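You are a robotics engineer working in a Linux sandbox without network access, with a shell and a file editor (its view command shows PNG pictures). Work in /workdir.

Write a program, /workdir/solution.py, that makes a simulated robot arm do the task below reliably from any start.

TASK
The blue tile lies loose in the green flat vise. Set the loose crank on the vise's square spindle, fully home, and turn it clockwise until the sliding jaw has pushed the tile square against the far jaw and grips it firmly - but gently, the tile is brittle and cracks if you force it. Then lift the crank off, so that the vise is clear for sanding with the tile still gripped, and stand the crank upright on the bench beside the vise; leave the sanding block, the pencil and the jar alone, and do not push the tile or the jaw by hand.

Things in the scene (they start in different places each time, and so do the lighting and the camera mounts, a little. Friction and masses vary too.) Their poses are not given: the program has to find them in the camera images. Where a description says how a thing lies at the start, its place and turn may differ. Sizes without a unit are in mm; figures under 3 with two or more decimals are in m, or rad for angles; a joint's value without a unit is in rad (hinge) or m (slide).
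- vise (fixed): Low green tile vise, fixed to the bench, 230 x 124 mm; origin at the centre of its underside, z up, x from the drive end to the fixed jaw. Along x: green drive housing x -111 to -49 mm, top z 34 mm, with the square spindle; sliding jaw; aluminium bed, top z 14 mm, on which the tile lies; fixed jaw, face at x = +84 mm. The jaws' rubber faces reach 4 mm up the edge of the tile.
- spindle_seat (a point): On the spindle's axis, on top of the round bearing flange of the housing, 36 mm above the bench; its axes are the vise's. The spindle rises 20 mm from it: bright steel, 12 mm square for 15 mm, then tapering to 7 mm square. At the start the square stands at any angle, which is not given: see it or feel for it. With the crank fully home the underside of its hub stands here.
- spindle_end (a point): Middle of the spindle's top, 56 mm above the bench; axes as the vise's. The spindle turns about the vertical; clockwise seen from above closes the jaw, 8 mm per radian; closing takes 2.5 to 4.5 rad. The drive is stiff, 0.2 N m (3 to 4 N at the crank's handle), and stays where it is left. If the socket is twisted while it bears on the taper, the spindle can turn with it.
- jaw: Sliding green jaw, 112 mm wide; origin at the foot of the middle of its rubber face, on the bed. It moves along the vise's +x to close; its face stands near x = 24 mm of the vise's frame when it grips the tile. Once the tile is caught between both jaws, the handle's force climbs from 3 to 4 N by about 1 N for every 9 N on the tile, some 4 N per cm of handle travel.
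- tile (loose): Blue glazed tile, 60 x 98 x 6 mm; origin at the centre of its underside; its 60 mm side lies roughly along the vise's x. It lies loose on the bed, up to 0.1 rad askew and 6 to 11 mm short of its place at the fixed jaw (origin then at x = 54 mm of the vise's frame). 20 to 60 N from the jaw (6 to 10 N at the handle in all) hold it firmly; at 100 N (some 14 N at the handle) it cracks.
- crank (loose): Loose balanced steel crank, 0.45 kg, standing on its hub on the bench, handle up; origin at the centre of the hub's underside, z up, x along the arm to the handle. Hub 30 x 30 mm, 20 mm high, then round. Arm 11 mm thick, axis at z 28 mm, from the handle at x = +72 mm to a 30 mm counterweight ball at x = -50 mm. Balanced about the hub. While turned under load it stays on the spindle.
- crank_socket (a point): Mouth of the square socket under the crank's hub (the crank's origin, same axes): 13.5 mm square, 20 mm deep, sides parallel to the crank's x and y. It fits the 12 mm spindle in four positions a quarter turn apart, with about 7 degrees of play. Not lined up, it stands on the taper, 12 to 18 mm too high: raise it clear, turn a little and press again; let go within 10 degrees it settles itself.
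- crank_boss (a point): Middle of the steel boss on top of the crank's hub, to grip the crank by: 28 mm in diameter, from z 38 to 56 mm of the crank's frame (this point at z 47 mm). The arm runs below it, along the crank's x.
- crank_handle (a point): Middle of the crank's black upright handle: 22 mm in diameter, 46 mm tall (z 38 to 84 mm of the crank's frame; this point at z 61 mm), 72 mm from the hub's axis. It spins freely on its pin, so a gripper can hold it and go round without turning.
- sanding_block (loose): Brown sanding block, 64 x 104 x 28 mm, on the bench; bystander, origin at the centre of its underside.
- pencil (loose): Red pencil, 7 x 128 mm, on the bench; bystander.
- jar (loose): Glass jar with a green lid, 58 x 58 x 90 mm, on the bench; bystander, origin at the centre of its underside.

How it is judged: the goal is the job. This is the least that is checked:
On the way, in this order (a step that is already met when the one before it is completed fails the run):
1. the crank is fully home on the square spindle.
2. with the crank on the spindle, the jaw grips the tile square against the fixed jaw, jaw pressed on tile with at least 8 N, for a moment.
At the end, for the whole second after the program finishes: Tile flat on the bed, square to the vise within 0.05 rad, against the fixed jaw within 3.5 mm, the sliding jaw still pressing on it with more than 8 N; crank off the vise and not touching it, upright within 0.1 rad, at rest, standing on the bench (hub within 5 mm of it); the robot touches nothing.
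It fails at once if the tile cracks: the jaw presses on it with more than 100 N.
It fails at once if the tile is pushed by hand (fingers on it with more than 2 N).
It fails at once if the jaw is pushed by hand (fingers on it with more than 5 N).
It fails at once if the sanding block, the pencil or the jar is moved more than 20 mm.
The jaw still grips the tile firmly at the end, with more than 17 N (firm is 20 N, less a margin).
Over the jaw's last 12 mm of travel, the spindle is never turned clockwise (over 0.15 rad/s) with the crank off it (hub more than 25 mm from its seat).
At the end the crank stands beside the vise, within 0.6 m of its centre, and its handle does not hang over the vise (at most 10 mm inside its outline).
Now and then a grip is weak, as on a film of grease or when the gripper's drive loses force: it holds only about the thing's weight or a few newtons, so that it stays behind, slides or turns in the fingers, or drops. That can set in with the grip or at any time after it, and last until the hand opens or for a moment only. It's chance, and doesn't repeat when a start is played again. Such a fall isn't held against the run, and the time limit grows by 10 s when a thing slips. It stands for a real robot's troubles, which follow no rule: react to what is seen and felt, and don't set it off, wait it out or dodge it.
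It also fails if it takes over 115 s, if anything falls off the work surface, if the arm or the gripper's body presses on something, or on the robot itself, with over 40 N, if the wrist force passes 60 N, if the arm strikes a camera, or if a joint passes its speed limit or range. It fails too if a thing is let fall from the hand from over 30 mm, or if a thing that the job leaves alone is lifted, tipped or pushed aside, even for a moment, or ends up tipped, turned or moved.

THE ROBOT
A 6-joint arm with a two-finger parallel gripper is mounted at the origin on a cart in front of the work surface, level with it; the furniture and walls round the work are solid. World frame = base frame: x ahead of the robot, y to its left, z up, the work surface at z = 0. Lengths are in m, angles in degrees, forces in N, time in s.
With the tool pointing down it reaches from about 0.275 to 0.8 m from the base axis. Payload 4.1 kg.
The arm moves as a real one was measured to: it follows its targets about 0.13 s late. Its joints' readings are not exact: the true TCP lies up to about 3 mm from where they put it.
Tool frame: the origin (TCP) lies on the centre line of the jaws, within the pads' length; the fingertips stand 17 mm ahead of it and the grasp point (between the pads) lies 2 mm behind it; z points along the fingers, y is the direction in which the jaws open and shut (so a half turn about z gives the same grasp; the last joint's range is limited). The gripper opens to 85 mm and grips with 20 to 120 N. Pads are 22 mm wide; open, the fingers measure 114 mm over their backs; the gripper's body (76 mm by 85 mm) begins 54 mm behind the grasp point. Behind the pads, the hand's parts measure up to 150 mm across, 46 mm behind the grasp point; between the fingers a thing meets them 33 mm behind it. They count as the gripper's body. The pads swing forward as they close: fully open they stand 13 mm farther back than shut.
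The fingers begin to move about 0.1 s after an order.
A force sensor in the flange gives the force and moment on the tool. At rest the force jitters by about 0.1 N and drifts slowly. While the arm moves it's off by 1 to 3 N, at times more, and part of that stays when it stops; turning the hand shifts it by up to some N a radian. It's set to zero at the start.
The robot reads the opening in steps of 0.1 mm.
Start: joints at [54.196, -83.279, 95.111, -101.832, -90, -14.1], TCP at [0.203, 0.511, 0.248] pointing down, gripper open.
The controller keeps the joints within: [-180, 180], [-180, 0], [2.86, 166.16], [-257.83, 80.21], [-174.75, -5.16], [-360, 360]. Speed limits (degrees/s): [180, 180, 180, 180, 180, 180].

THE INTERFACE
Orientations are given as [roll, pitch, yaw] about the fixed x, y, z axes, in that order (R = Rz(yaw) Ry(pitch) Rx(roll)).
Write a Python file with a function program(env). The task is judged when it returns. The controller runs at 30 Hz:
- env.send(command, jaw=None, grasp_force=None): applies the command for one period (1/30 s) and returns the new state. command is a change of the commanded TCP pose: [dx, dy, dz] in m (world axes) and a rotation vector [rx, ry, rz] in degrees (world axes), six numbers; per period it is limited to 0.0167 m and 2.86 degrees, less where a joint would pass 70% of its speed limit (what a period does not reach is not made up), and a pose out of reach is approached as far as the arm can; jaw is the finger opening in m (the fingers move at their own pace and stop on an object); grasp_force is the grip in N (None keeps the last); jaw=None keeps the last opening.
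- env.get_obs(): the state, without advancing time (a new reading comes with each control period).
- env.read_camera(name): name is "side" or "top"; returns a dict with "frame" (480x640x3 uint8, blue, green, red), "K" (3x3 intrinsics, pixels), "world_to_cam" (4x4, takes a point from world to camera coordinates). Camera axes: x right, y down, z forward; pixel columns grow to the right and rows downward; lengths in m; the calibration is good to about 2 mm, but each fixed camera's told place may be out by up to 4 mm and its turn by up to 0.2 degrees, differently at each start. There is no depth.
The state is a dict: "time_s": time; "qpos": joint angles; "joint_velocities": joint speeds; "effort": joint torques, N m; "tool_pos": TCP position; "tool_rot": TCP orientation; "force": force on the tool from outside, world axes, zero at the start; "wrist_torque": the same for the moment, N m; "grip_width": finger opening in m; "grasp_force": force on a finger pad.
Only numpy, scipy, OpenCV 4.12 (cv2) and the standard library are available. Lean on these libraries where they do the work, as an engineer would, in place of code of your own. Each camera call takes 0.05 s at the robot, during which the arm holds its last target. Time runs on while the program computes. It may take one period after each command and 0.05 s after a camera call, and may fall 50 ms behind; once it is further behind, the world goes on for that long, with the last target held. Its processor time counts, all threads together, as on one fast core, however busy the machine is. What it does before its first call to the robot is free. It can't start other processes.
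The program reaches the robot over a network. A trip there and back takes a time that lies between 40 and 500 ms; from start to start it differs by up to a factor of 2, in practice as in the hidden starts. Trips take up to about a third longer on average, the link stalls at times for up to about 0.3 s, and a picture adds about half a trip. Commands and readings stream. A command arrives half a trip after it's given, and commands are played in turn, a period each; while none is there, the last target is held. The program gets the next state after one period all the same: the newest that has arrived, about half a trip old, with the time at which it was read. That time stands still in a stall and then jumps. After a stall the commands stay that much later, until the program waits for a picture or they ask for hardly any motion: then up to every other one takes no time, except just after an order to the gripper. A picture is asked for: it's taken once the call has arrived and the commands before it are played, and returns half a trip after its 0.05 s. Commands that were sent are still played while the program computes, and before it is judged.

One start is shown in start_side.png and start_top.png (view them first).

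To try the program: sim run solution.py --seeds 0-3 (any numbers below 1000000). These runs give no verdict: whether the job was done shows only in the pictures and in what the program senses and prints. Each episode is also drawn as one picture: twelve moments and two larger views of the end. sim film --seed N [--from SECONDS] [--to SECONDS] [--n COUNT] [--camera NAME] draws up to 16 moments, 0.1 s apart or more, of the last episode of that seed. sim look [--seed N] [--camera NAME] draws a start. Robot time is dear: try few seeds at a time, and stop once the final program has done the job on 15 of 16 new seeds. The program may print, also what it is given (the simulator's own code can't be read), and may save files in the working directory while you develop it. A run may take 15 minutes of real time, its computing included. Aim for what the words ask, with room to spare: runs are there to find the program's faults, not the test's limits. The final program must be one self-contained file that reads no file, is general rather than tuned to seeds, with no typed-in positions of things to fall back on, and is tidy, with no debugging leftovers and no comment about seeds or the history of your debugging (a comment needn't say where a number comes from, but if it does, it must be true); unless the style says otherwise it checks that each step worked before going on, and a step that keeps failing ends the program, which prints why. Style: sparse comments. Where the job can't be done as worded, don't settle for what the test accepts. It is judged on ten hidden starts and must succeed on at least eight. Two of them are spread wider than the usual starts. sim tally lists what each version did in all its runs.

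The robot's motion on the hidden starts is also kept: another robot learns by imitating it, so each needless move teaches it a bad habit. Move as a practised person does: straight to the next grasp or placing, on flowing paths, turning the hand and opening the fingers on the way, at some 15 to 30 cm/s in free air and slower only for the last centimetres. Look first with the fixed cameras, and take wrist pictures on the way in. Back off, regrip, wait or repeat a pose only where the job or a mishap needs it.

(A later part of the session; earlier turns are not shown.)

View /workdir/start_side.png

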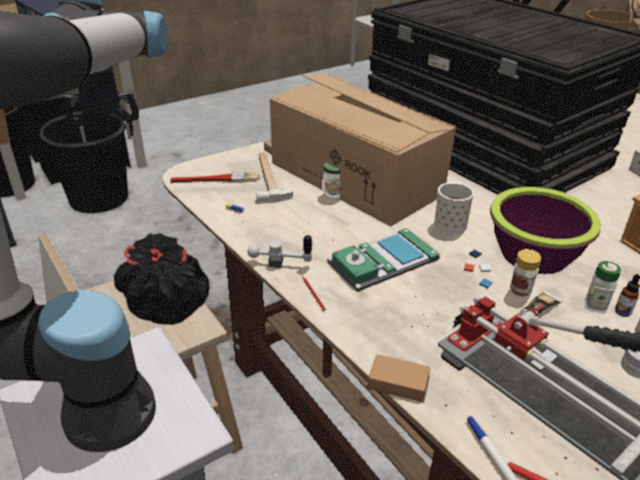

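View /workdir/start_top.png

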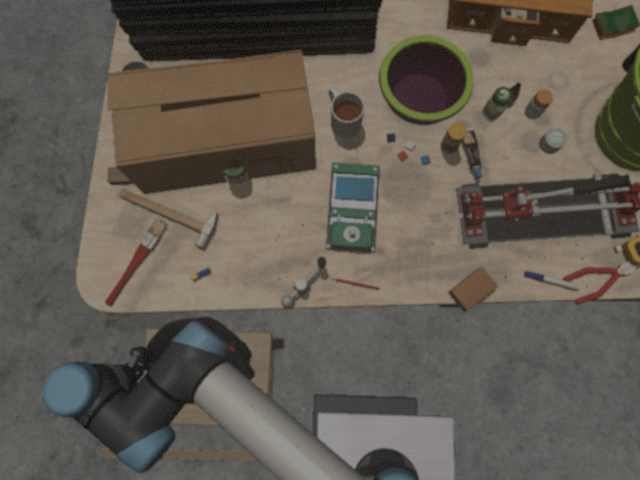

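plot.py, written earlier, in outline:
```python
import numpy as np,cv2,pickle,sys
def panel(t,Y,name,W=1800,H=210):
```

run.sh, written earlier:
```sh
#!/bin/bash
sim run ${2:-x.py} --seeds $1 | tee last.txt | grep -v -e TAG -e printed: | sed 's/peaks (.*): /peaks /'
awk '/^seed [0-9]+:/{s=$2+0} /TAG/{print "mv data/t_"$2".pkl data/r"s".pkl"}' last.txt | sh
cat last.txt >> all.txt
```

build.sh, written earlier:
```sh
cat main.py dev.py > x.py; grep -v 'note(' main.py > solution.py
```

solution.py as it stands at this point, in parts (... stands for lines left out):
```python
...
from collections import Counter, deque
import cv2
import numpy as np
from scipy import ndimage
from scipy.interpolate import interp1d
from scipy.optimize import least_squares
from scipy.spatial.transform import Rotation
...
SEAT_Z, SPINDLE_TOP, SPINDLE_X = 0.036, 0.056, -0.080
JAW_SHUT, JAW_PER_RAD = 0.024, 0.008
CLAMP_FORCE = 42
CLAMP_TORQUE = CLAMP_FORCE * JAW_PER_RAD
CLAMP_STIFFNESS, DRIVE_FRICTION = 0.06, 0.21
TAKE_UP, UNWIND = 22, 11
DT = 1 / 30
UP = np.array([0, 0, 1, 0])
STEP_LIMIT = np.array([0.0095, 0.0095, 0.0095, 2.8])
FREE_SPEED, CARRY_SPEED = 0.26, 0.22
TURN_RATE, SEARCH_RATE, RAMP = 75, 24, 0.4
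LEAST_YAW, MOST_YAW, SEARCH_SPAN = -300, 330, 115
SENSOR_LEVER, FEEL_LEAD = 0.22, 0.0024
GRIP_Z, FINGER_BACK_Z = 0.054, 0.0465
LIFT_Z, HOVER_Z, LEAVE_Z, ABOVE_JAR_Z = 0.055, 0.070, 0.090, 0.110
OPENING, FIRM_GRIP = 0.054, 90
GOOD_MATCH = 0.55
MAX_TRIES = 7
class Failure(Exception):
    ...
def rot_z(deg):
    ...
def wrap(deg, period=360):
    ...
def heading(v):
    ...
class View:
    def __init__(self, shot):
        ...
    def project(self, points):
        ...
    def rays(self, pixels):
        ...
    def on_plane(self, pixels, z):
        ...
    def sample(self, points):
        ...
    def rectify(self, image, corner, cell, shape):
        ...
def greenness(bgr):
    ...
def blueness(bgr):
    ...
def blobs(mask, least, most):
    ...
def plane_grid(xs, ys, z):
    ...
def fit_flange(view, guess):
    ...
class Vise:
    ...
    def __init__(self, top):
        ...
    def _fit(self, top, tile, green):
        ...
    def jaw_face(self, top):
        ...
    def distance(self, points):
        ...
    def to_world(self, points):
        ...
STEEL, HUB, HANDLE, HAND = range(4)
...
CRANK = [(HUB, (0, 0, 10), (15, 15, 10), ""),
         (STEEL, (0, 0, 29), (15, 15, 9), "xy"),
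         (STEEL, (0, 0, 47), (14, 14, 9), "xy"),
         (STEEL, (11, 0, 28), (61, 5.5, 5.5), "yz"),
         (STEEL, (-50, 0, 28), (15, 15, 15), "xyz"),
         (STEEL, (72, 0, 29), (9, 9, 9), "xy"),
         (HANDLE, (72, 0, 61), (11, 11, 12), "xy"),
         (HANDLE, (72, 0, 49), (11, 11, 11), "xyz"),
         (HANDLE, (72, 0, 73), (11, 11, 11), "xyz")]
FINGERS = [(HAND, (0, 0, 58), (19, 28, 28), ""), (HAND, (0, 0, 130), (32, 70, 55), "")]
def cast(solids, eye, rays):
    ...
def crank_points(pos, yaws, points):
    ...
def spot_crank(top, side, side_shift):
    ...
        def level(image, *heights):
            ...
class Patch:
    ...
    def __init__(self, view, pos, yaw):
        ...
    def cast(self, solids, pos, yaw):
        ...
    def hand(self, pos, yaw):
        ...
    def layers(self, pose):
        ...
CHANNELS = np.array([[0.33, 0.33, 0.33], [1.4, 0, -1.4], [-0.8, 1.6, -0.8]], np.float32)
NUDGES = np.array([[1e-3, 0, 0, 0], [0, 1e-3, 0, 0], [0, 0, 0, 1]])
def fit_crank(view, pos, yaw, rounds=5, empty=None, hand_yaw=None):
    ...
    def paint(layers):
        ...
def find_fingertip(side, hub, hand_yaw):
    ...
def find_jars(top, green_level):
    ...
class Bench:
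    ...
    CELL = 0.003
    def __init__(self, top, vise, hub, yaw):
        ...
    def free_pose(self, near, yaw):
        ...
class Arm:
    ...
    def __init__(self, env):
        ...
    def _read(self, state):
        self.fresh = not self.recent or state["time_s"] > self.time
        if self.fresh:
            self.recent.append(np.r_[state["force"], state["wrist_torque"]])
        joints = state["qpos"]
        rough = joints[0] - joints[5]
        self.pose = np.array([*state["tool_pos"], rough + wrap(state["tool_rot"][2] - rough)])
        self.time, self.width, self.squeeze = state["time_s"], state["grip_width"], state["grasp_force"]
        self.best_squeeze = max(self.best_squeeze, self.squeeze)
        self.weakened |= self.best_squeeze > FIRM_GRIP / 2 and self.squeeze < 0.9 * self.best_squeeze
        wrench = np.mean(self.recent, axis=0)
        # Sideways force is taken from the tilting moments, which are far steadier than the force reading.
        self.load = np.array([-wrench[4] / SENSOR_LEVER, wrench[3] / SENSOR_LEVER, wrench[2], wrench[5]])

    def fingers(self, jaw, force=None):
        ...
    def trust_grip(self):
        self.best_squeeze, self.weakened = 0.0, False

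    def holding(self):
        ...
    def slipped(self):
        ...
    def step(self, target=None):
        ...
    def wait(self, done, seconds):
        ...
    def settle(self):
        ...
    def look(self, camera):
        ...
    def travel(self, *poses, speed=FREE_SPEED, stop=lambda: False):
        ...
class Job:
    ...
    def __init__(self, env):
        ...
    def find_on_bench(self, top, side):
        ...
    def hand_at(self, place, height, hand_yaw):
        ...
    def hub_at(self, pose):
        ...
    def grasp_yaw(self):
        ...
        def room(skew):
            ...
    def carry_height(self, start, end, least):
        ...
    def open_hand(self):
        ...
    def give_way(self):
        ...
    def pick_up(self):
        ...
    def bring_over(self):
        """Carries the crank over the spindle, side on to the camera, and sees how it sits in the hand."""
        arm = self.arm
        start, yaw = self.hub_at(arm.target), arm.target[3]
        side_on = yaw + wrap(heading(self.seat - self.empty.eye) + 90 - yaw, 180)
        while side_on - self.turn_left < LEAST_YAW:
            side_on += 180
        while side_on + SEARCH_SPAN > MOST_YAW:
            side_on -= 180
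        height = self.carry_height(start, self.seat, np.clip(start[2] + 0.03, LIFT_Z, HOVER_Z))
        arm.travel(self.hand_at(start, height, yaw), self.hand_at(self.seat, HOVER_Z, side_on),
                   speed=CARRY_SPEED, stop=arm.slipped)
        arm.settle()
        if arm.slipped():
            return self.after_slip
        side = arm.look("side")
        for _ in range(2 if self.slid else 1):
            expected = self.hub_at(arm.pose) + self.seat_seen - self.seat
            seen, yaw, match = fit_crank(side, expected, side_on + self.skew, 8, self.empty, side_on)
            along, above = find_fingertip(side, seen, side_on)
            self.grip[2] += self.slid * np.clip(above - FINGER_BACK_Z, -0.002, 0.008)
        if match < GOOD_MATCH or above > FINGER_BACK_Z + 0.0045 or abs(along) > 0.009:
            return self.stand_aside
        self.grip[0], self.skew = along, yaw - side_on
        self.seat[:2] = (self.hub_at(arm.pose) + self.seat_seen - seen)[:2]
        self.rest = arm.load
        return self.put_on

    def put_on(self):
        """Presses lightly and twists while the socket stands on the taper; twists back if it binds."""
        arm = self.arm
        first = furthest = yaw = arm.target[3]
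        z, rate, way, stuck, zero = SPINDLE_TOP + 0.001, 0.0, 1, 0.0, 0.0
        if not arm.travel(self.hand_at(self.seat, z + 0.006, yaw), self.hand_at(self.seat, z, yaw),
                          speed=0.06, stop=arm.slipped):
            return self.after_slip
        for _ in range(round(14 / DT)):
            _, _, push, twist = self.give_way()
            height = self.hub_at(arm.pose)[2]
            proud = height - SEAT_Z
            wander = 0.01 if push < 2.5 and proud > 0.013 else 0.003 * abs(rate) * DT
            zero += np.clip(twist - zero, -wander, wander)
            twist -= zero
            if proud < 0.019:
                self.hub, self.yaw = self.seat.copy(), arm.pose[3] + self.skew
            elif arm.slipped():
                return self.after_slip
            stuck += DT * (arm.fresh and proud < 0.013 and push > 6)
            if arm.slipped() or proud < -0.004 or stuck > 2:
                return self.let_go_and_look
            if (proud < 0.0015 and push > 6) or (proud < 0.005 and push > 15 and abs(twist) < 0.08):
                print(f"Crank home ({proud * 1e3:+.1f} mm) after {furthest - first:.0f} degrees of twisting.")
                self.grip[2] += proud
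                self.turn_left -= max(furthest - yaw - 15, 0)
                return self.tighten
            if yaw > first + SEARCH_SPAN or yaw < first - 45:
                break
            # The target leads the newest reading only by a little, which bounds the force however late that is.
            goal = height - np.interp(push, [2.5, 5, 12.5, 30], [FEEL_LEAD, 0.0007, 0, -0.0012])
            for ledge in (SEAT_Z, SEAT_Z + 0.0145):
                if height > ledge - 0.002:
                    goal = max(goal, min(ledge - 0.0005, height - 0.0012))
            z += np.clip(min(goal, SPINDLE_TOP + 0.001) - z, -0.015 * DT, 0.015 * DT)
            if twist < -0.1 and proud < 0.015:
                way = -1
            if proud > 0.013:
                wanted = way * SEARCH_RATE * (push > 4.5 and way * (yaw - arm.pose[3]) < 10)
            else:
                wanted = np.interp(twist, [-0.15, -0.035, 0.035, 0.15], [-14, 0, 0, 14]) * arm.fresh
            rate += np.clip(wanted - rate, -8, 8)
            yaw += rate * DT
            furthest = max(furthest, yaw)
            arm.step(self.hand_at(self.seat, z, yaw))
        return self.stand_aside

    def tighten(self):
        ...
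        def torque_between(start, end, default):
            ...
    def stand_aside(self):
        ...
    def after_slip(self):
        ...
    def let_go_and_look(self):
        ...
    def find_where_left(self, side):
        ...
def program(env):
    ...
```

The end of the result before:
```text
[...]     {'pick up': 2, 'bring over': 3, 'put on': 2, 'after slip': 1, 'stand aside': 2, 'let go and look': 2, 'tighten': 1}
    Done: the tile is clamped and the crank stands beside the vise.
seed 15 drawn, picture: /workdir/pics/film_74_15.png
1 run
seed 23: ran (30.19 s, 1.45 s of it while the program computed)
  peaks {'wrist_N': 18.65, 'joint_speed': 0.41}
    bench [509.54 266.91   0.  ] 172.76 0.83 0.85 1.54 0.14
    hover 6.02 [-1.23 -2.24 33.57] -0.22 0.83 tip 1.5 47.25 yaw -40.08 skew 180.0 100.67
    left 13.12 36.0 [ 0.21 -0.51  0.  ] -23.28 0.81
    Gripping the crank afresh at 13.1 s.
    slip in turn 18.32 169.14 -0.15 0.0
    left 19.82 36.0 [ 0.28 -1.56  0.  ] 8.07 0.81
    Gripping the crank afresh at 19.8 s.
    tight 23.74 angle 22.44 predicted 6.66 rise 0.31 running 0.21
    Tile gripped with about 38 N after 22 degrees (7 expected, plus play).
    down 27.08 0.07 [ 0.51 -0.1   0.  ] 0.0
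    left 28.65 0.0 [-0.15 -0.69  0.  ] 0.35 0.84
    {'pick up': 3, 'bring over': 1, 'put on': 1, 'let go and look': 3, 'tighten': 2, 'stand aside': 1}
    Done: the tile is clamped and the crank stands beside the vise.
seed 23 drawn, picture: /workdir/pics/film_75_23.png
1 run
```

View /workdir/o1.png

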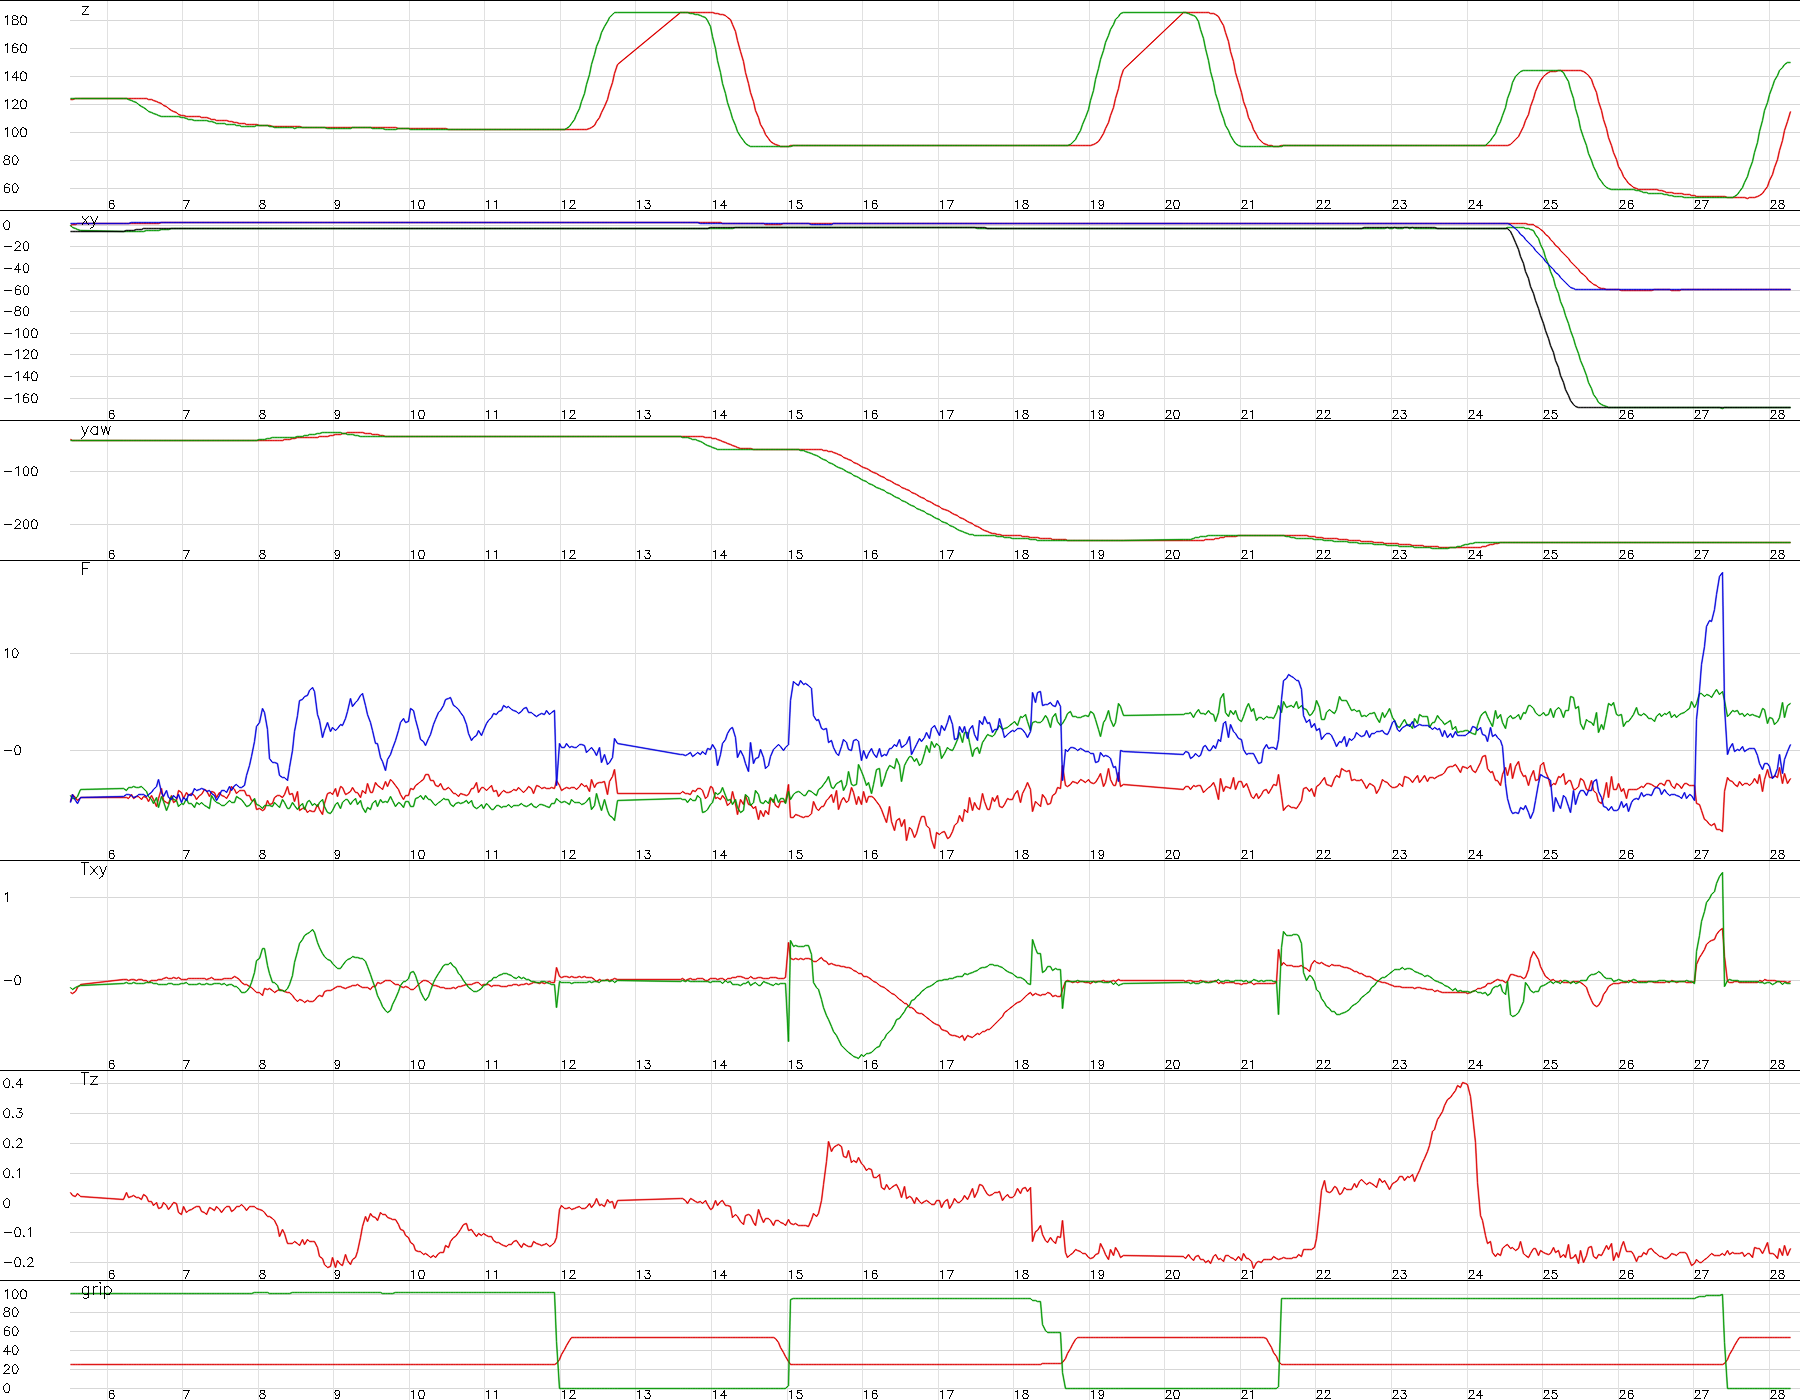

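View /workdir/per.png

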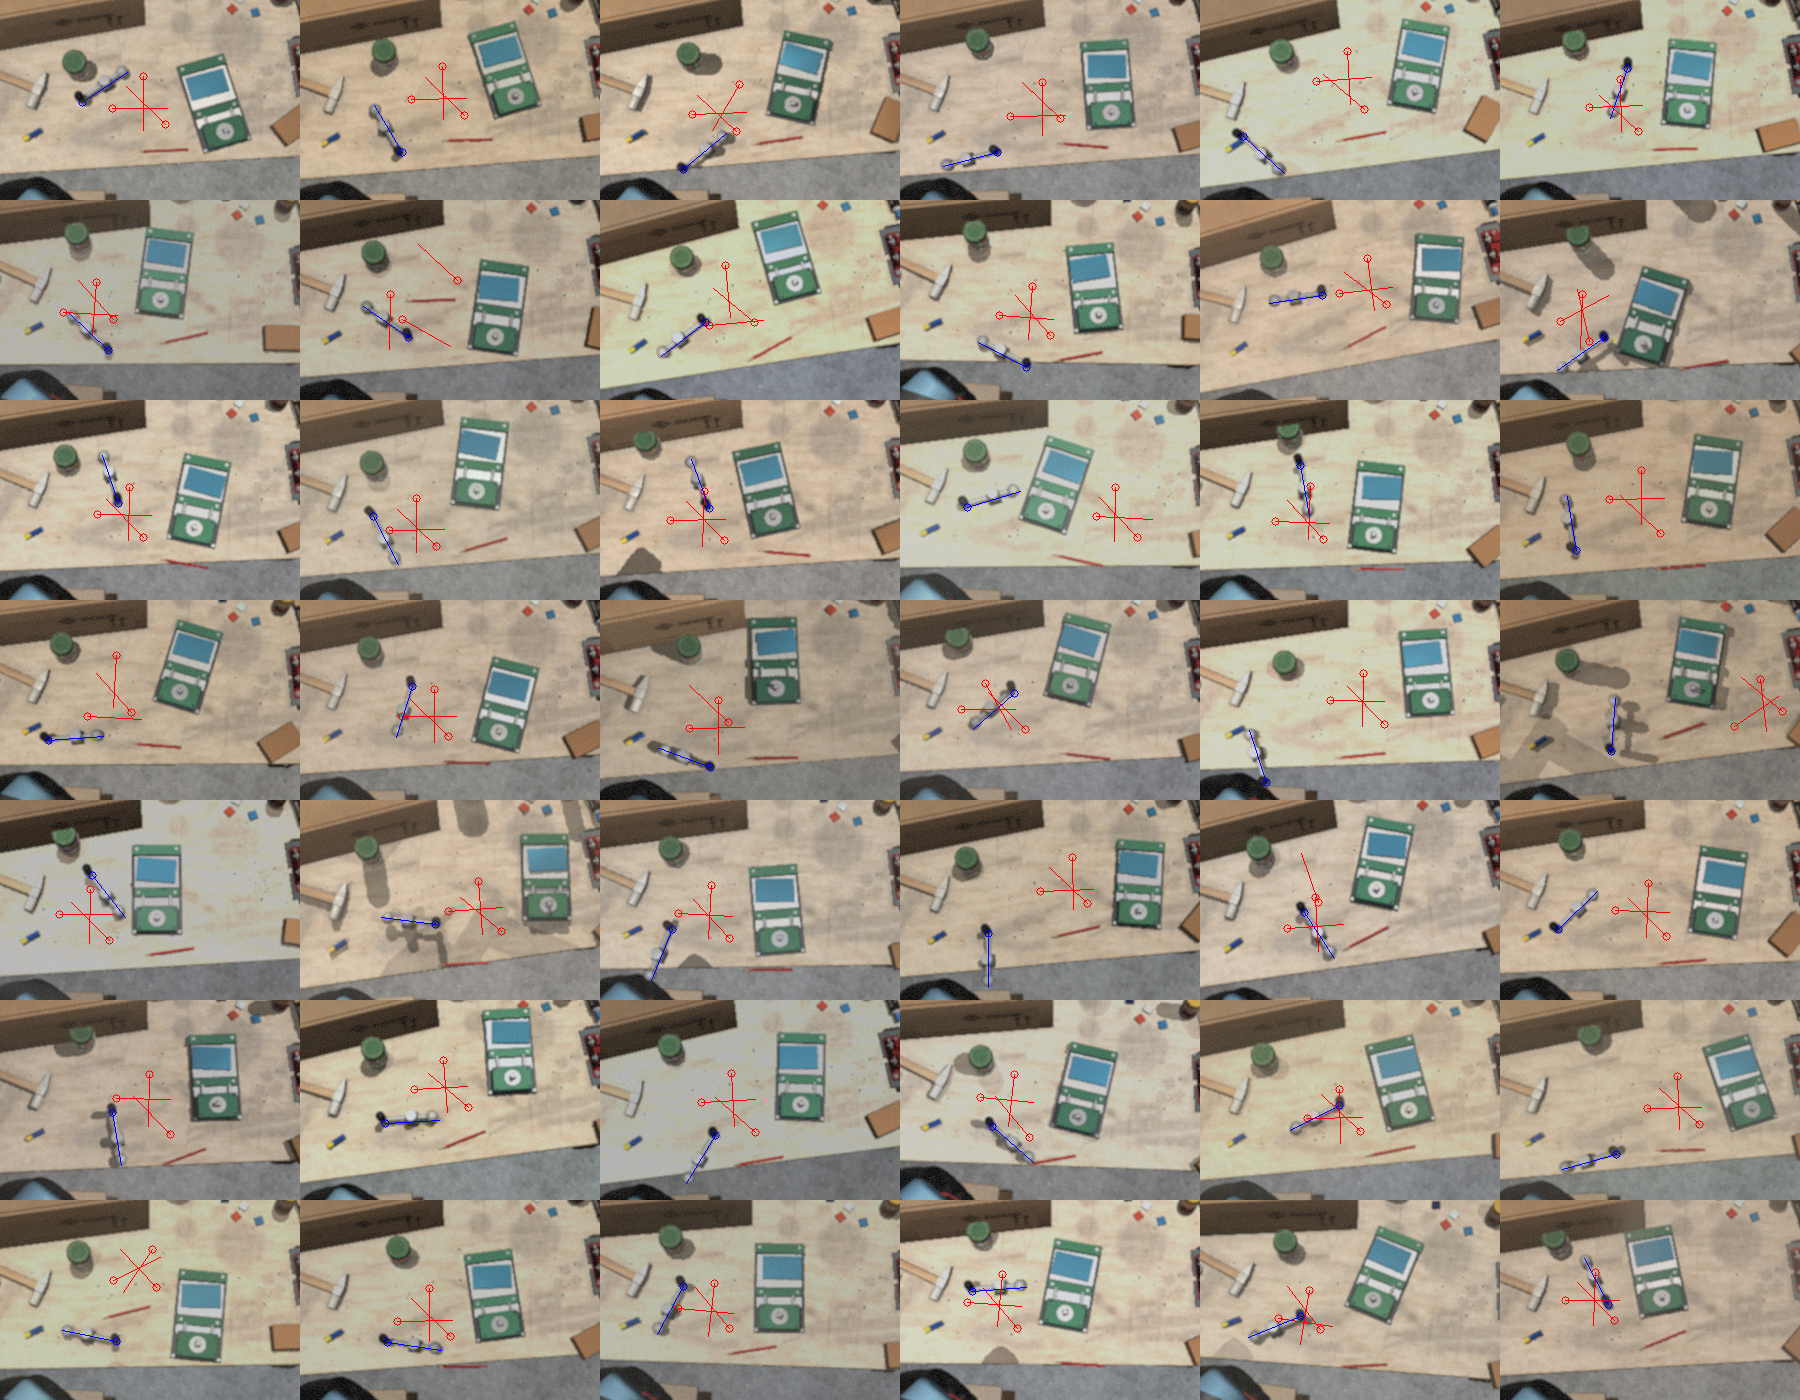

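```bash
cd /workdir; python3 - <<'E'
s=open('main.py').read()
def rep(a,b):
    global s
    assert s.count(a)==1,a
    s=s.replace(a,b)
a=s.index('        for _ in range(2 if self.slid');b=s.index('        self.grip[0], self.skew = along')
s=s[:a]+'''        expected = self.hub_at(arm.pose) + self.seat_seen - self.seat
        seen, yaw, match = fit_crank(side, expected, side_on + self.skew, 8, self.empty, side_on)
        along, above = find_fingertip(side, seen, side_on)
        note('hover',arm.time,(seen-self.seat_seen)*1e3,yaw-side_on-self.skew,match,'tip',along*1e3,above*1e3,'yaw',side_on,'skew',self.skew,arm.squeeze)
        slide = above - FINGER_BACK_Z
        if match < GOOD_MATCH or abs(slide) > 0.007 or abs(along) > 0.009:
            return self.stand_aside
        if self.slid or slide > 0.003:
            self.grip[2] = GRIP_Z + slide
            seen = side.on_plane(side.project(seen), self.hub_at(arm.pose)[2])
'''+s[b:]
rep('''            if twist < -0.1 and proud < 0.015:
                way = -1
            if proud > 0.013:''','''            if abs(twist) > 0.09 and proud < 0.015:
                way = np.sign(twist)
            if proud > 0.010:''')
rep('0.003 * abs(rate) * DT','0.002 * max(rate, 0) * DT')
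rep('proud < 0.013 and push > 6','proud < 0.010 and push > 6')
rep('stuck > 2','stuck > 1.5')
open('main.py','w').write(s)
E
sh build.sh; cat x.py inj2.py > xi.py; ./run.sh 15 xi.py; ./run.sh 23,5,7; python3 plot.py data/r23.pkl 5.5 30 o1.png
```

View /workdir/o1.png

```text
seed 15: ran (25.66 s, 0.84 s of it while the program computed)
  peaks {'wrist_N': 19.04, 'joint_speed': 0.5}
    bench [557.31 310.81   0.  ] 110.24 0.8 0.81 1.65 0.13
    hover 6.18 [-4.82 -5.06 33.57] 1.37 0.81 tip -1.25 51.0 yaw 146.92 skew 20.0 88.7
    The grip slipped at about 6.2 s.
    hover 7.38 [-0.51 -0.14 33.56] -0.32 0.82 tip -1.25 50.25 yaw 146.93 skew 21.37 88.7
    home 14.29 36.69 way 1.0 seat err [-0.98 -0.13  0.  ]
    Crank home (+0.7 mm) after 62 degrees of twisting.
    tight 19.02 angle 206.45 predicted 196.95 rise 0.31 running 0.24
    Tile gripped with about 38 N after 206 degrees (197 expected, plus play).
    down 22.49 -0.02 [ 0.53 -0.01  0.  ] 0.0
    left 24.08 0.0 [-0.18 -0.09  0.  ] -1.16 0.7
    {'pick up': 1, 'bring over': 2, 'put on': 2, 'after slip': 1, 'tighten': 1, 'stand aside': 1, 'let go and look': 1}
    Done: the tile is clamped and the crank stands beside the vise.
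seed 15 drawn, picture: /workdir/pics/film_76_15.png
1 run
seed 23: ran (33.93 s, 1.22 s of it while the program computed)
  peaks {'wrist_N': 26.75, 'joint_speed': 0.41}
    bench [509.54 266.91   0.  ] 172.76 0.83 0.85 1.54 0.14
    hover 6.02 [-1.23 -2.24 33.57] -0.22 0.83 tip 1.5 47.25 yaw -40.08 skew 180.0 100.67
    The grip slipped at about 6.5 s.
    hover 7.32 [-5.72 -8.54 33.57] 3.08 0.81 tip 0.75 55.25 yaw -39.96 skew 179.78 89.35
    down 11.36 7.32 [ 0.53 -0.11  0.  ] 0.0
    left 12.9 0.0 [ 0.68 -1.47  0.  ] -0.28 0.85
    Gripping the crank afresh at 12.9 s.
    hover 16.47 [-0.02 -0.01 33.57] 0.34 0.83 tip 0.0 47.25 yaw -39.96 skew 180.0 102.38
    home 21.81 36.21 way -1.0 seat err [ 0.05 -0.54  0.  ]
    Crank home (+0.2 mm) after 6 degrees of twisting.
    tight 27.34 angle 196.32 predicted 171.89 rise 0.31 running 0.13
    Tile gripped with about 39 N after 196 degrees (172 expected, plus play).
    down 30.71 -0.09 [ 0.51 -0.1   0.  ] 0.0
    left 32.28 0.0 [ 0.2  -1.01  0.  ] -1.25 0.84
    {'pick up': 2, 'bring over': 3, 'put on': 2, 'after slip': 1, 'stand aside': 2, 'let go and look': 2, 'tighten': 1}
    Done: the tile is clamped and the crank stands beside the vise.
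seed 5: ran (23.32 s, 0.56 s of it while the program computed)
  peaks {'wrist_N': 14.68, 'joint_speed': 0.41}
    bench [577.86 246.91   0.  ] 340.55 0.84 0.82 1.16 -0.59
    hover 6.06 [ 0.35  0.45 33.65] -0.95 0.84 tip 0.25 48.25 yaw -36.63 skew 360.0 107.98
    home 11.8 35.79 way 1.0 seat err [ 0.73 -0.14  0.  ]
    Crank home (-0.2 mm) after 39 degrees of twisting.
    tight 17.03 angle 241.93 predicted 230.97 rise 0.3 running 0.25
    Tile gripped with about 38 N after 242 degrees (231 expected, plus play).
    down 20.27 0.14 [0.54 0.24 0.  ] 0.0
    left 21.79 0.0 [ 0.26 -0.07  0.  ] 0.68 0.75
    {'pick up': 1, 'bring over': 1, 'put on': 1, 'tighten': 1, 'stand aside': 1, 'let go and look': 1}
    Done: the tile is clamped and the crank stands beside the vise.
seed 7: ran (24.73 s, 0.59 s of it while the program computed)
  peaks {'wrist_N': 14.47, 'joint_speed': 0.54}
    bench [511.98 332.72   0.  ] 234.95 0.84 0.87 2.04 1.42
    hover 6.21 [-0.77  0.36 33.71] -0.95 0.83 tip -1.0 46.75 yaw 145.06 skew 180.0 105.54
    home 13.18 35.93 way 1.0 seat err [-0.58  0.26  0.  ]
    Crank home (-0.1 mm) after 62 degrees of twisting.
    tight 17.81 angle 177.52 predicted 162.93 rise 0.31 running 0.27
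    Tile gripped with about 39 N after 178 degrees (163 expected, plus play).
    down 21.61 0.29 [0.5  0.34 0.  ] 30.0
    left 23.2 0.0 [ 0.13 -1.8   0.  ] -0.24 0.85
    {'pick up': 1, 'bring over': 1, 'put on': 1, 'tighten': 1, 'stand aside': 1, 'let go and look': 1}
    Done: the tile is clamped and the crank stands beside the vise.
seed 5 drawn, picture: /workdir/pics/film_79_5.png
seed 7 drawn, picture: /workdir/pics/film_79_7.png
seed 23 drawn, picture: /workdir/pics/film_79_23.png
3 run
```

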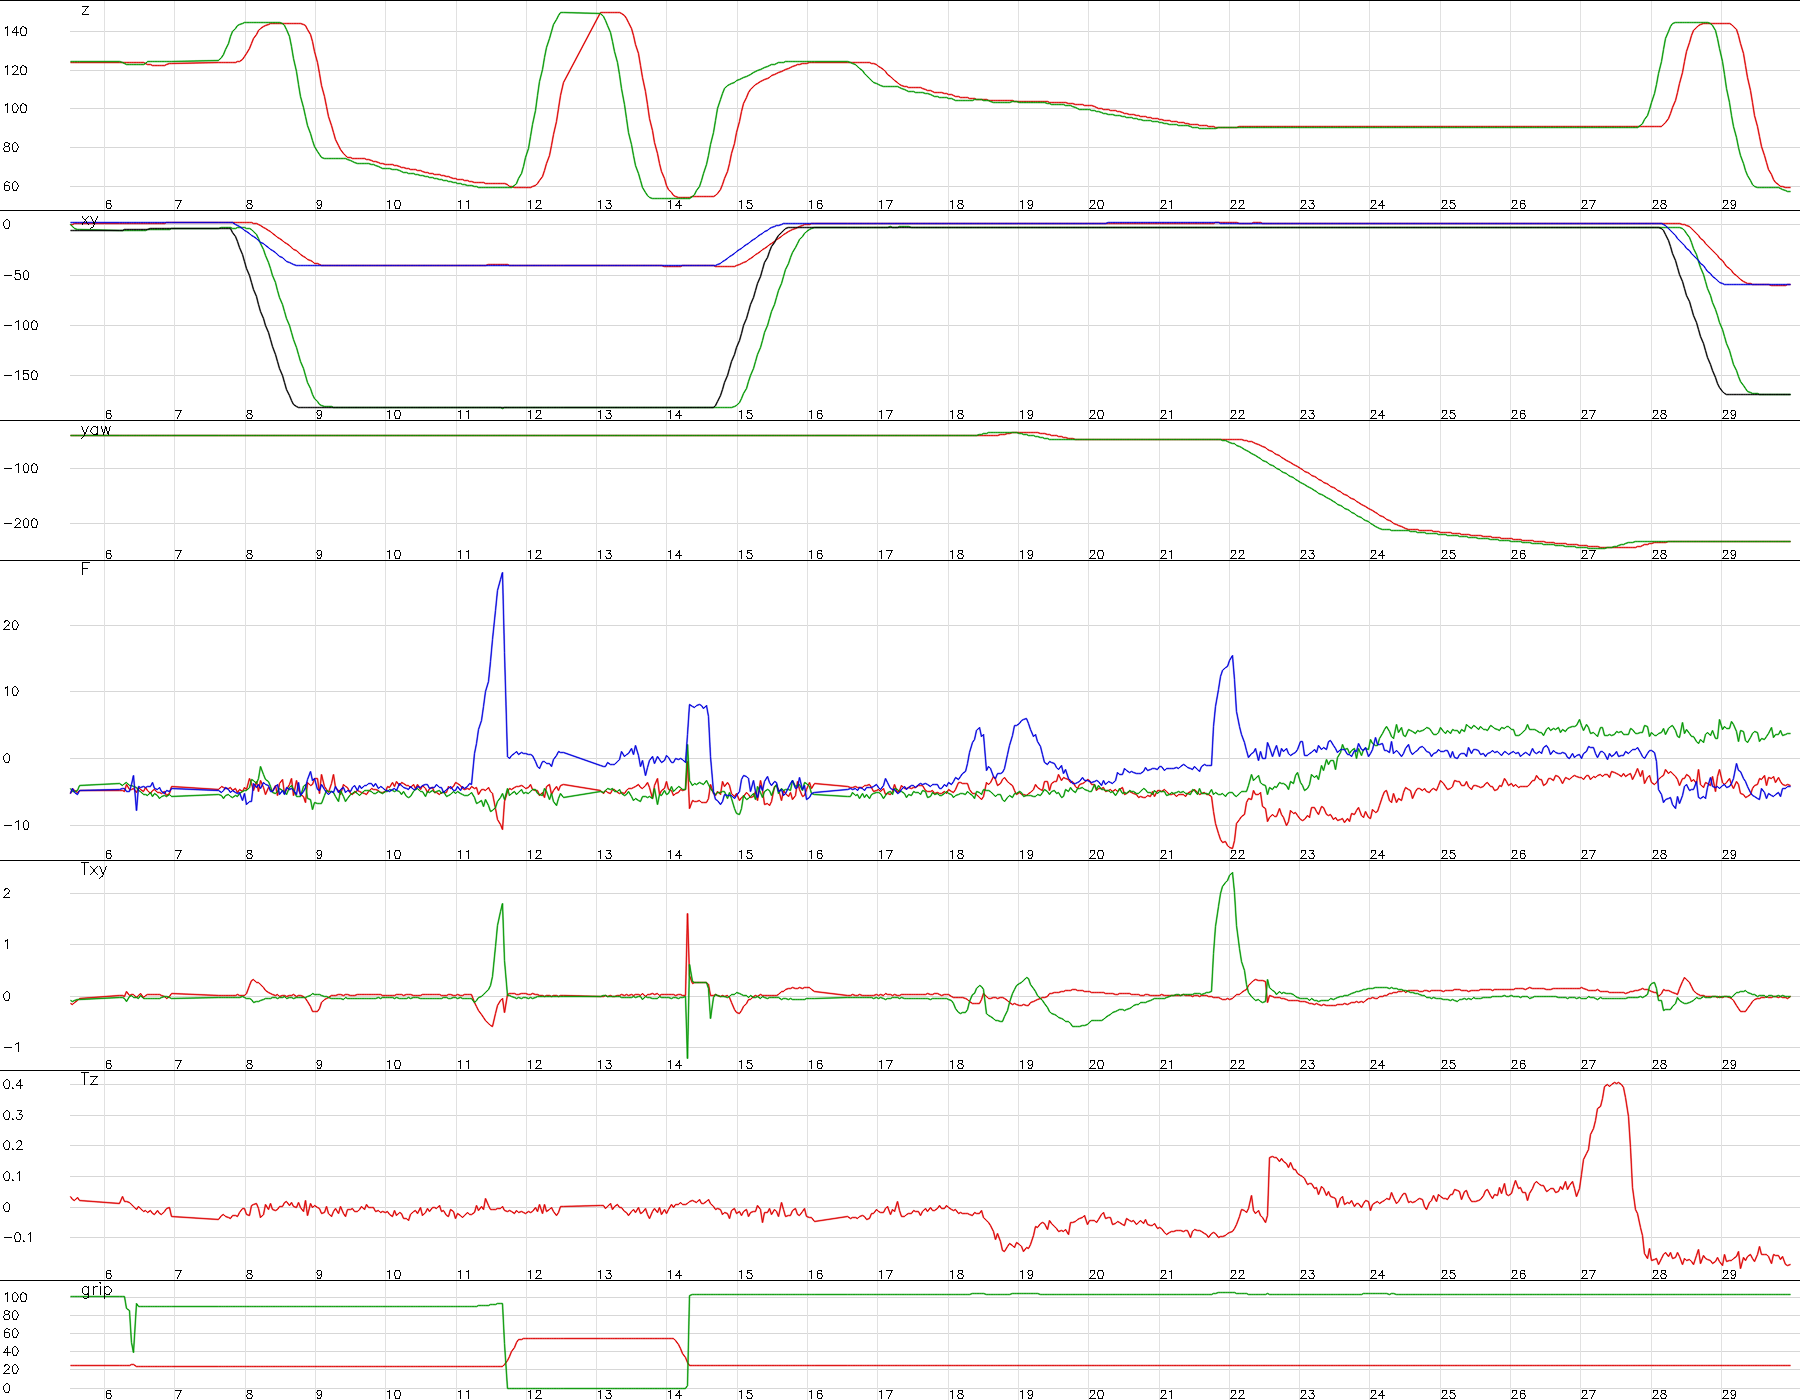

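```bash
cd /workdir; python3 - <<'E'
s=open('main.py').read()
def rep(a,b):
    global s
    assert s.count(a)==1,a
    s=s.replace(a,b)
rep('''        self.best_squeeze = max(self.best_squeeze, self.squeeze)
        self.weakened |= self.best_squeeze > FIRM_GRIP / 2 and self.squeeze < 0.9 * self.best_squeeze
''','''        self.best_grip = squeeze, width = max(self.best_grip, (self.squeeze, self.width))
        self.weakened |= squeeze > FIRM_GRIP / 2 and (self.squeeze < 0.9 * squeeze or self.width < width - 0.0007)
''')
rep('self.best_squeeze, self.weakened = 0.0, False','self.best_grip, self.weakened = (0.0, 0.0), False')
open('main.py','w').write(s)
from plot import *
import glob
for f in sorted(glob.glob('data/r*.pkl')):
    t,c,p,y,F,T,w,gf=arrays(pickle.load(open(f,'rb'))[0]);b=(0,0);m=0;out=[]
    for g,x in zip(gf,w):
        if x>.03 or x<.021:
            if b[0]>45: out.append(round(m*1e3,2))
            b=(0,0);m=0;continue
        b=max(b,(g,x));m=max(m,float(b[1]-x))
    print(f,out)
E
sh build.sh; awk 'length>120{print FNR}' solution.py; grep -c 'note(' solution.py
```

```text
data/r0.pkl [0.0]
data/r1.pkl [0.0]
data/r10.pkl [1.78, 2.66, 0.0]
data/r100.pkl [0.0]
data/r11.pkl [0.3, 0.0]
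data/r15.pkl [0.0]
data/r2.pkl [0.0]
data/r23.pkl [0.89, 0.0]
data/r3.pkl [0.0]
data/r4.pkl [0.0]
data/r5.pkl [0.0]
data/r6.pkl [0.0, 0.15]
data/r7.pkl [0.0]
data/r8.pkl [2.52, 0.0]
data/r9.pkl [2.52]
0
```

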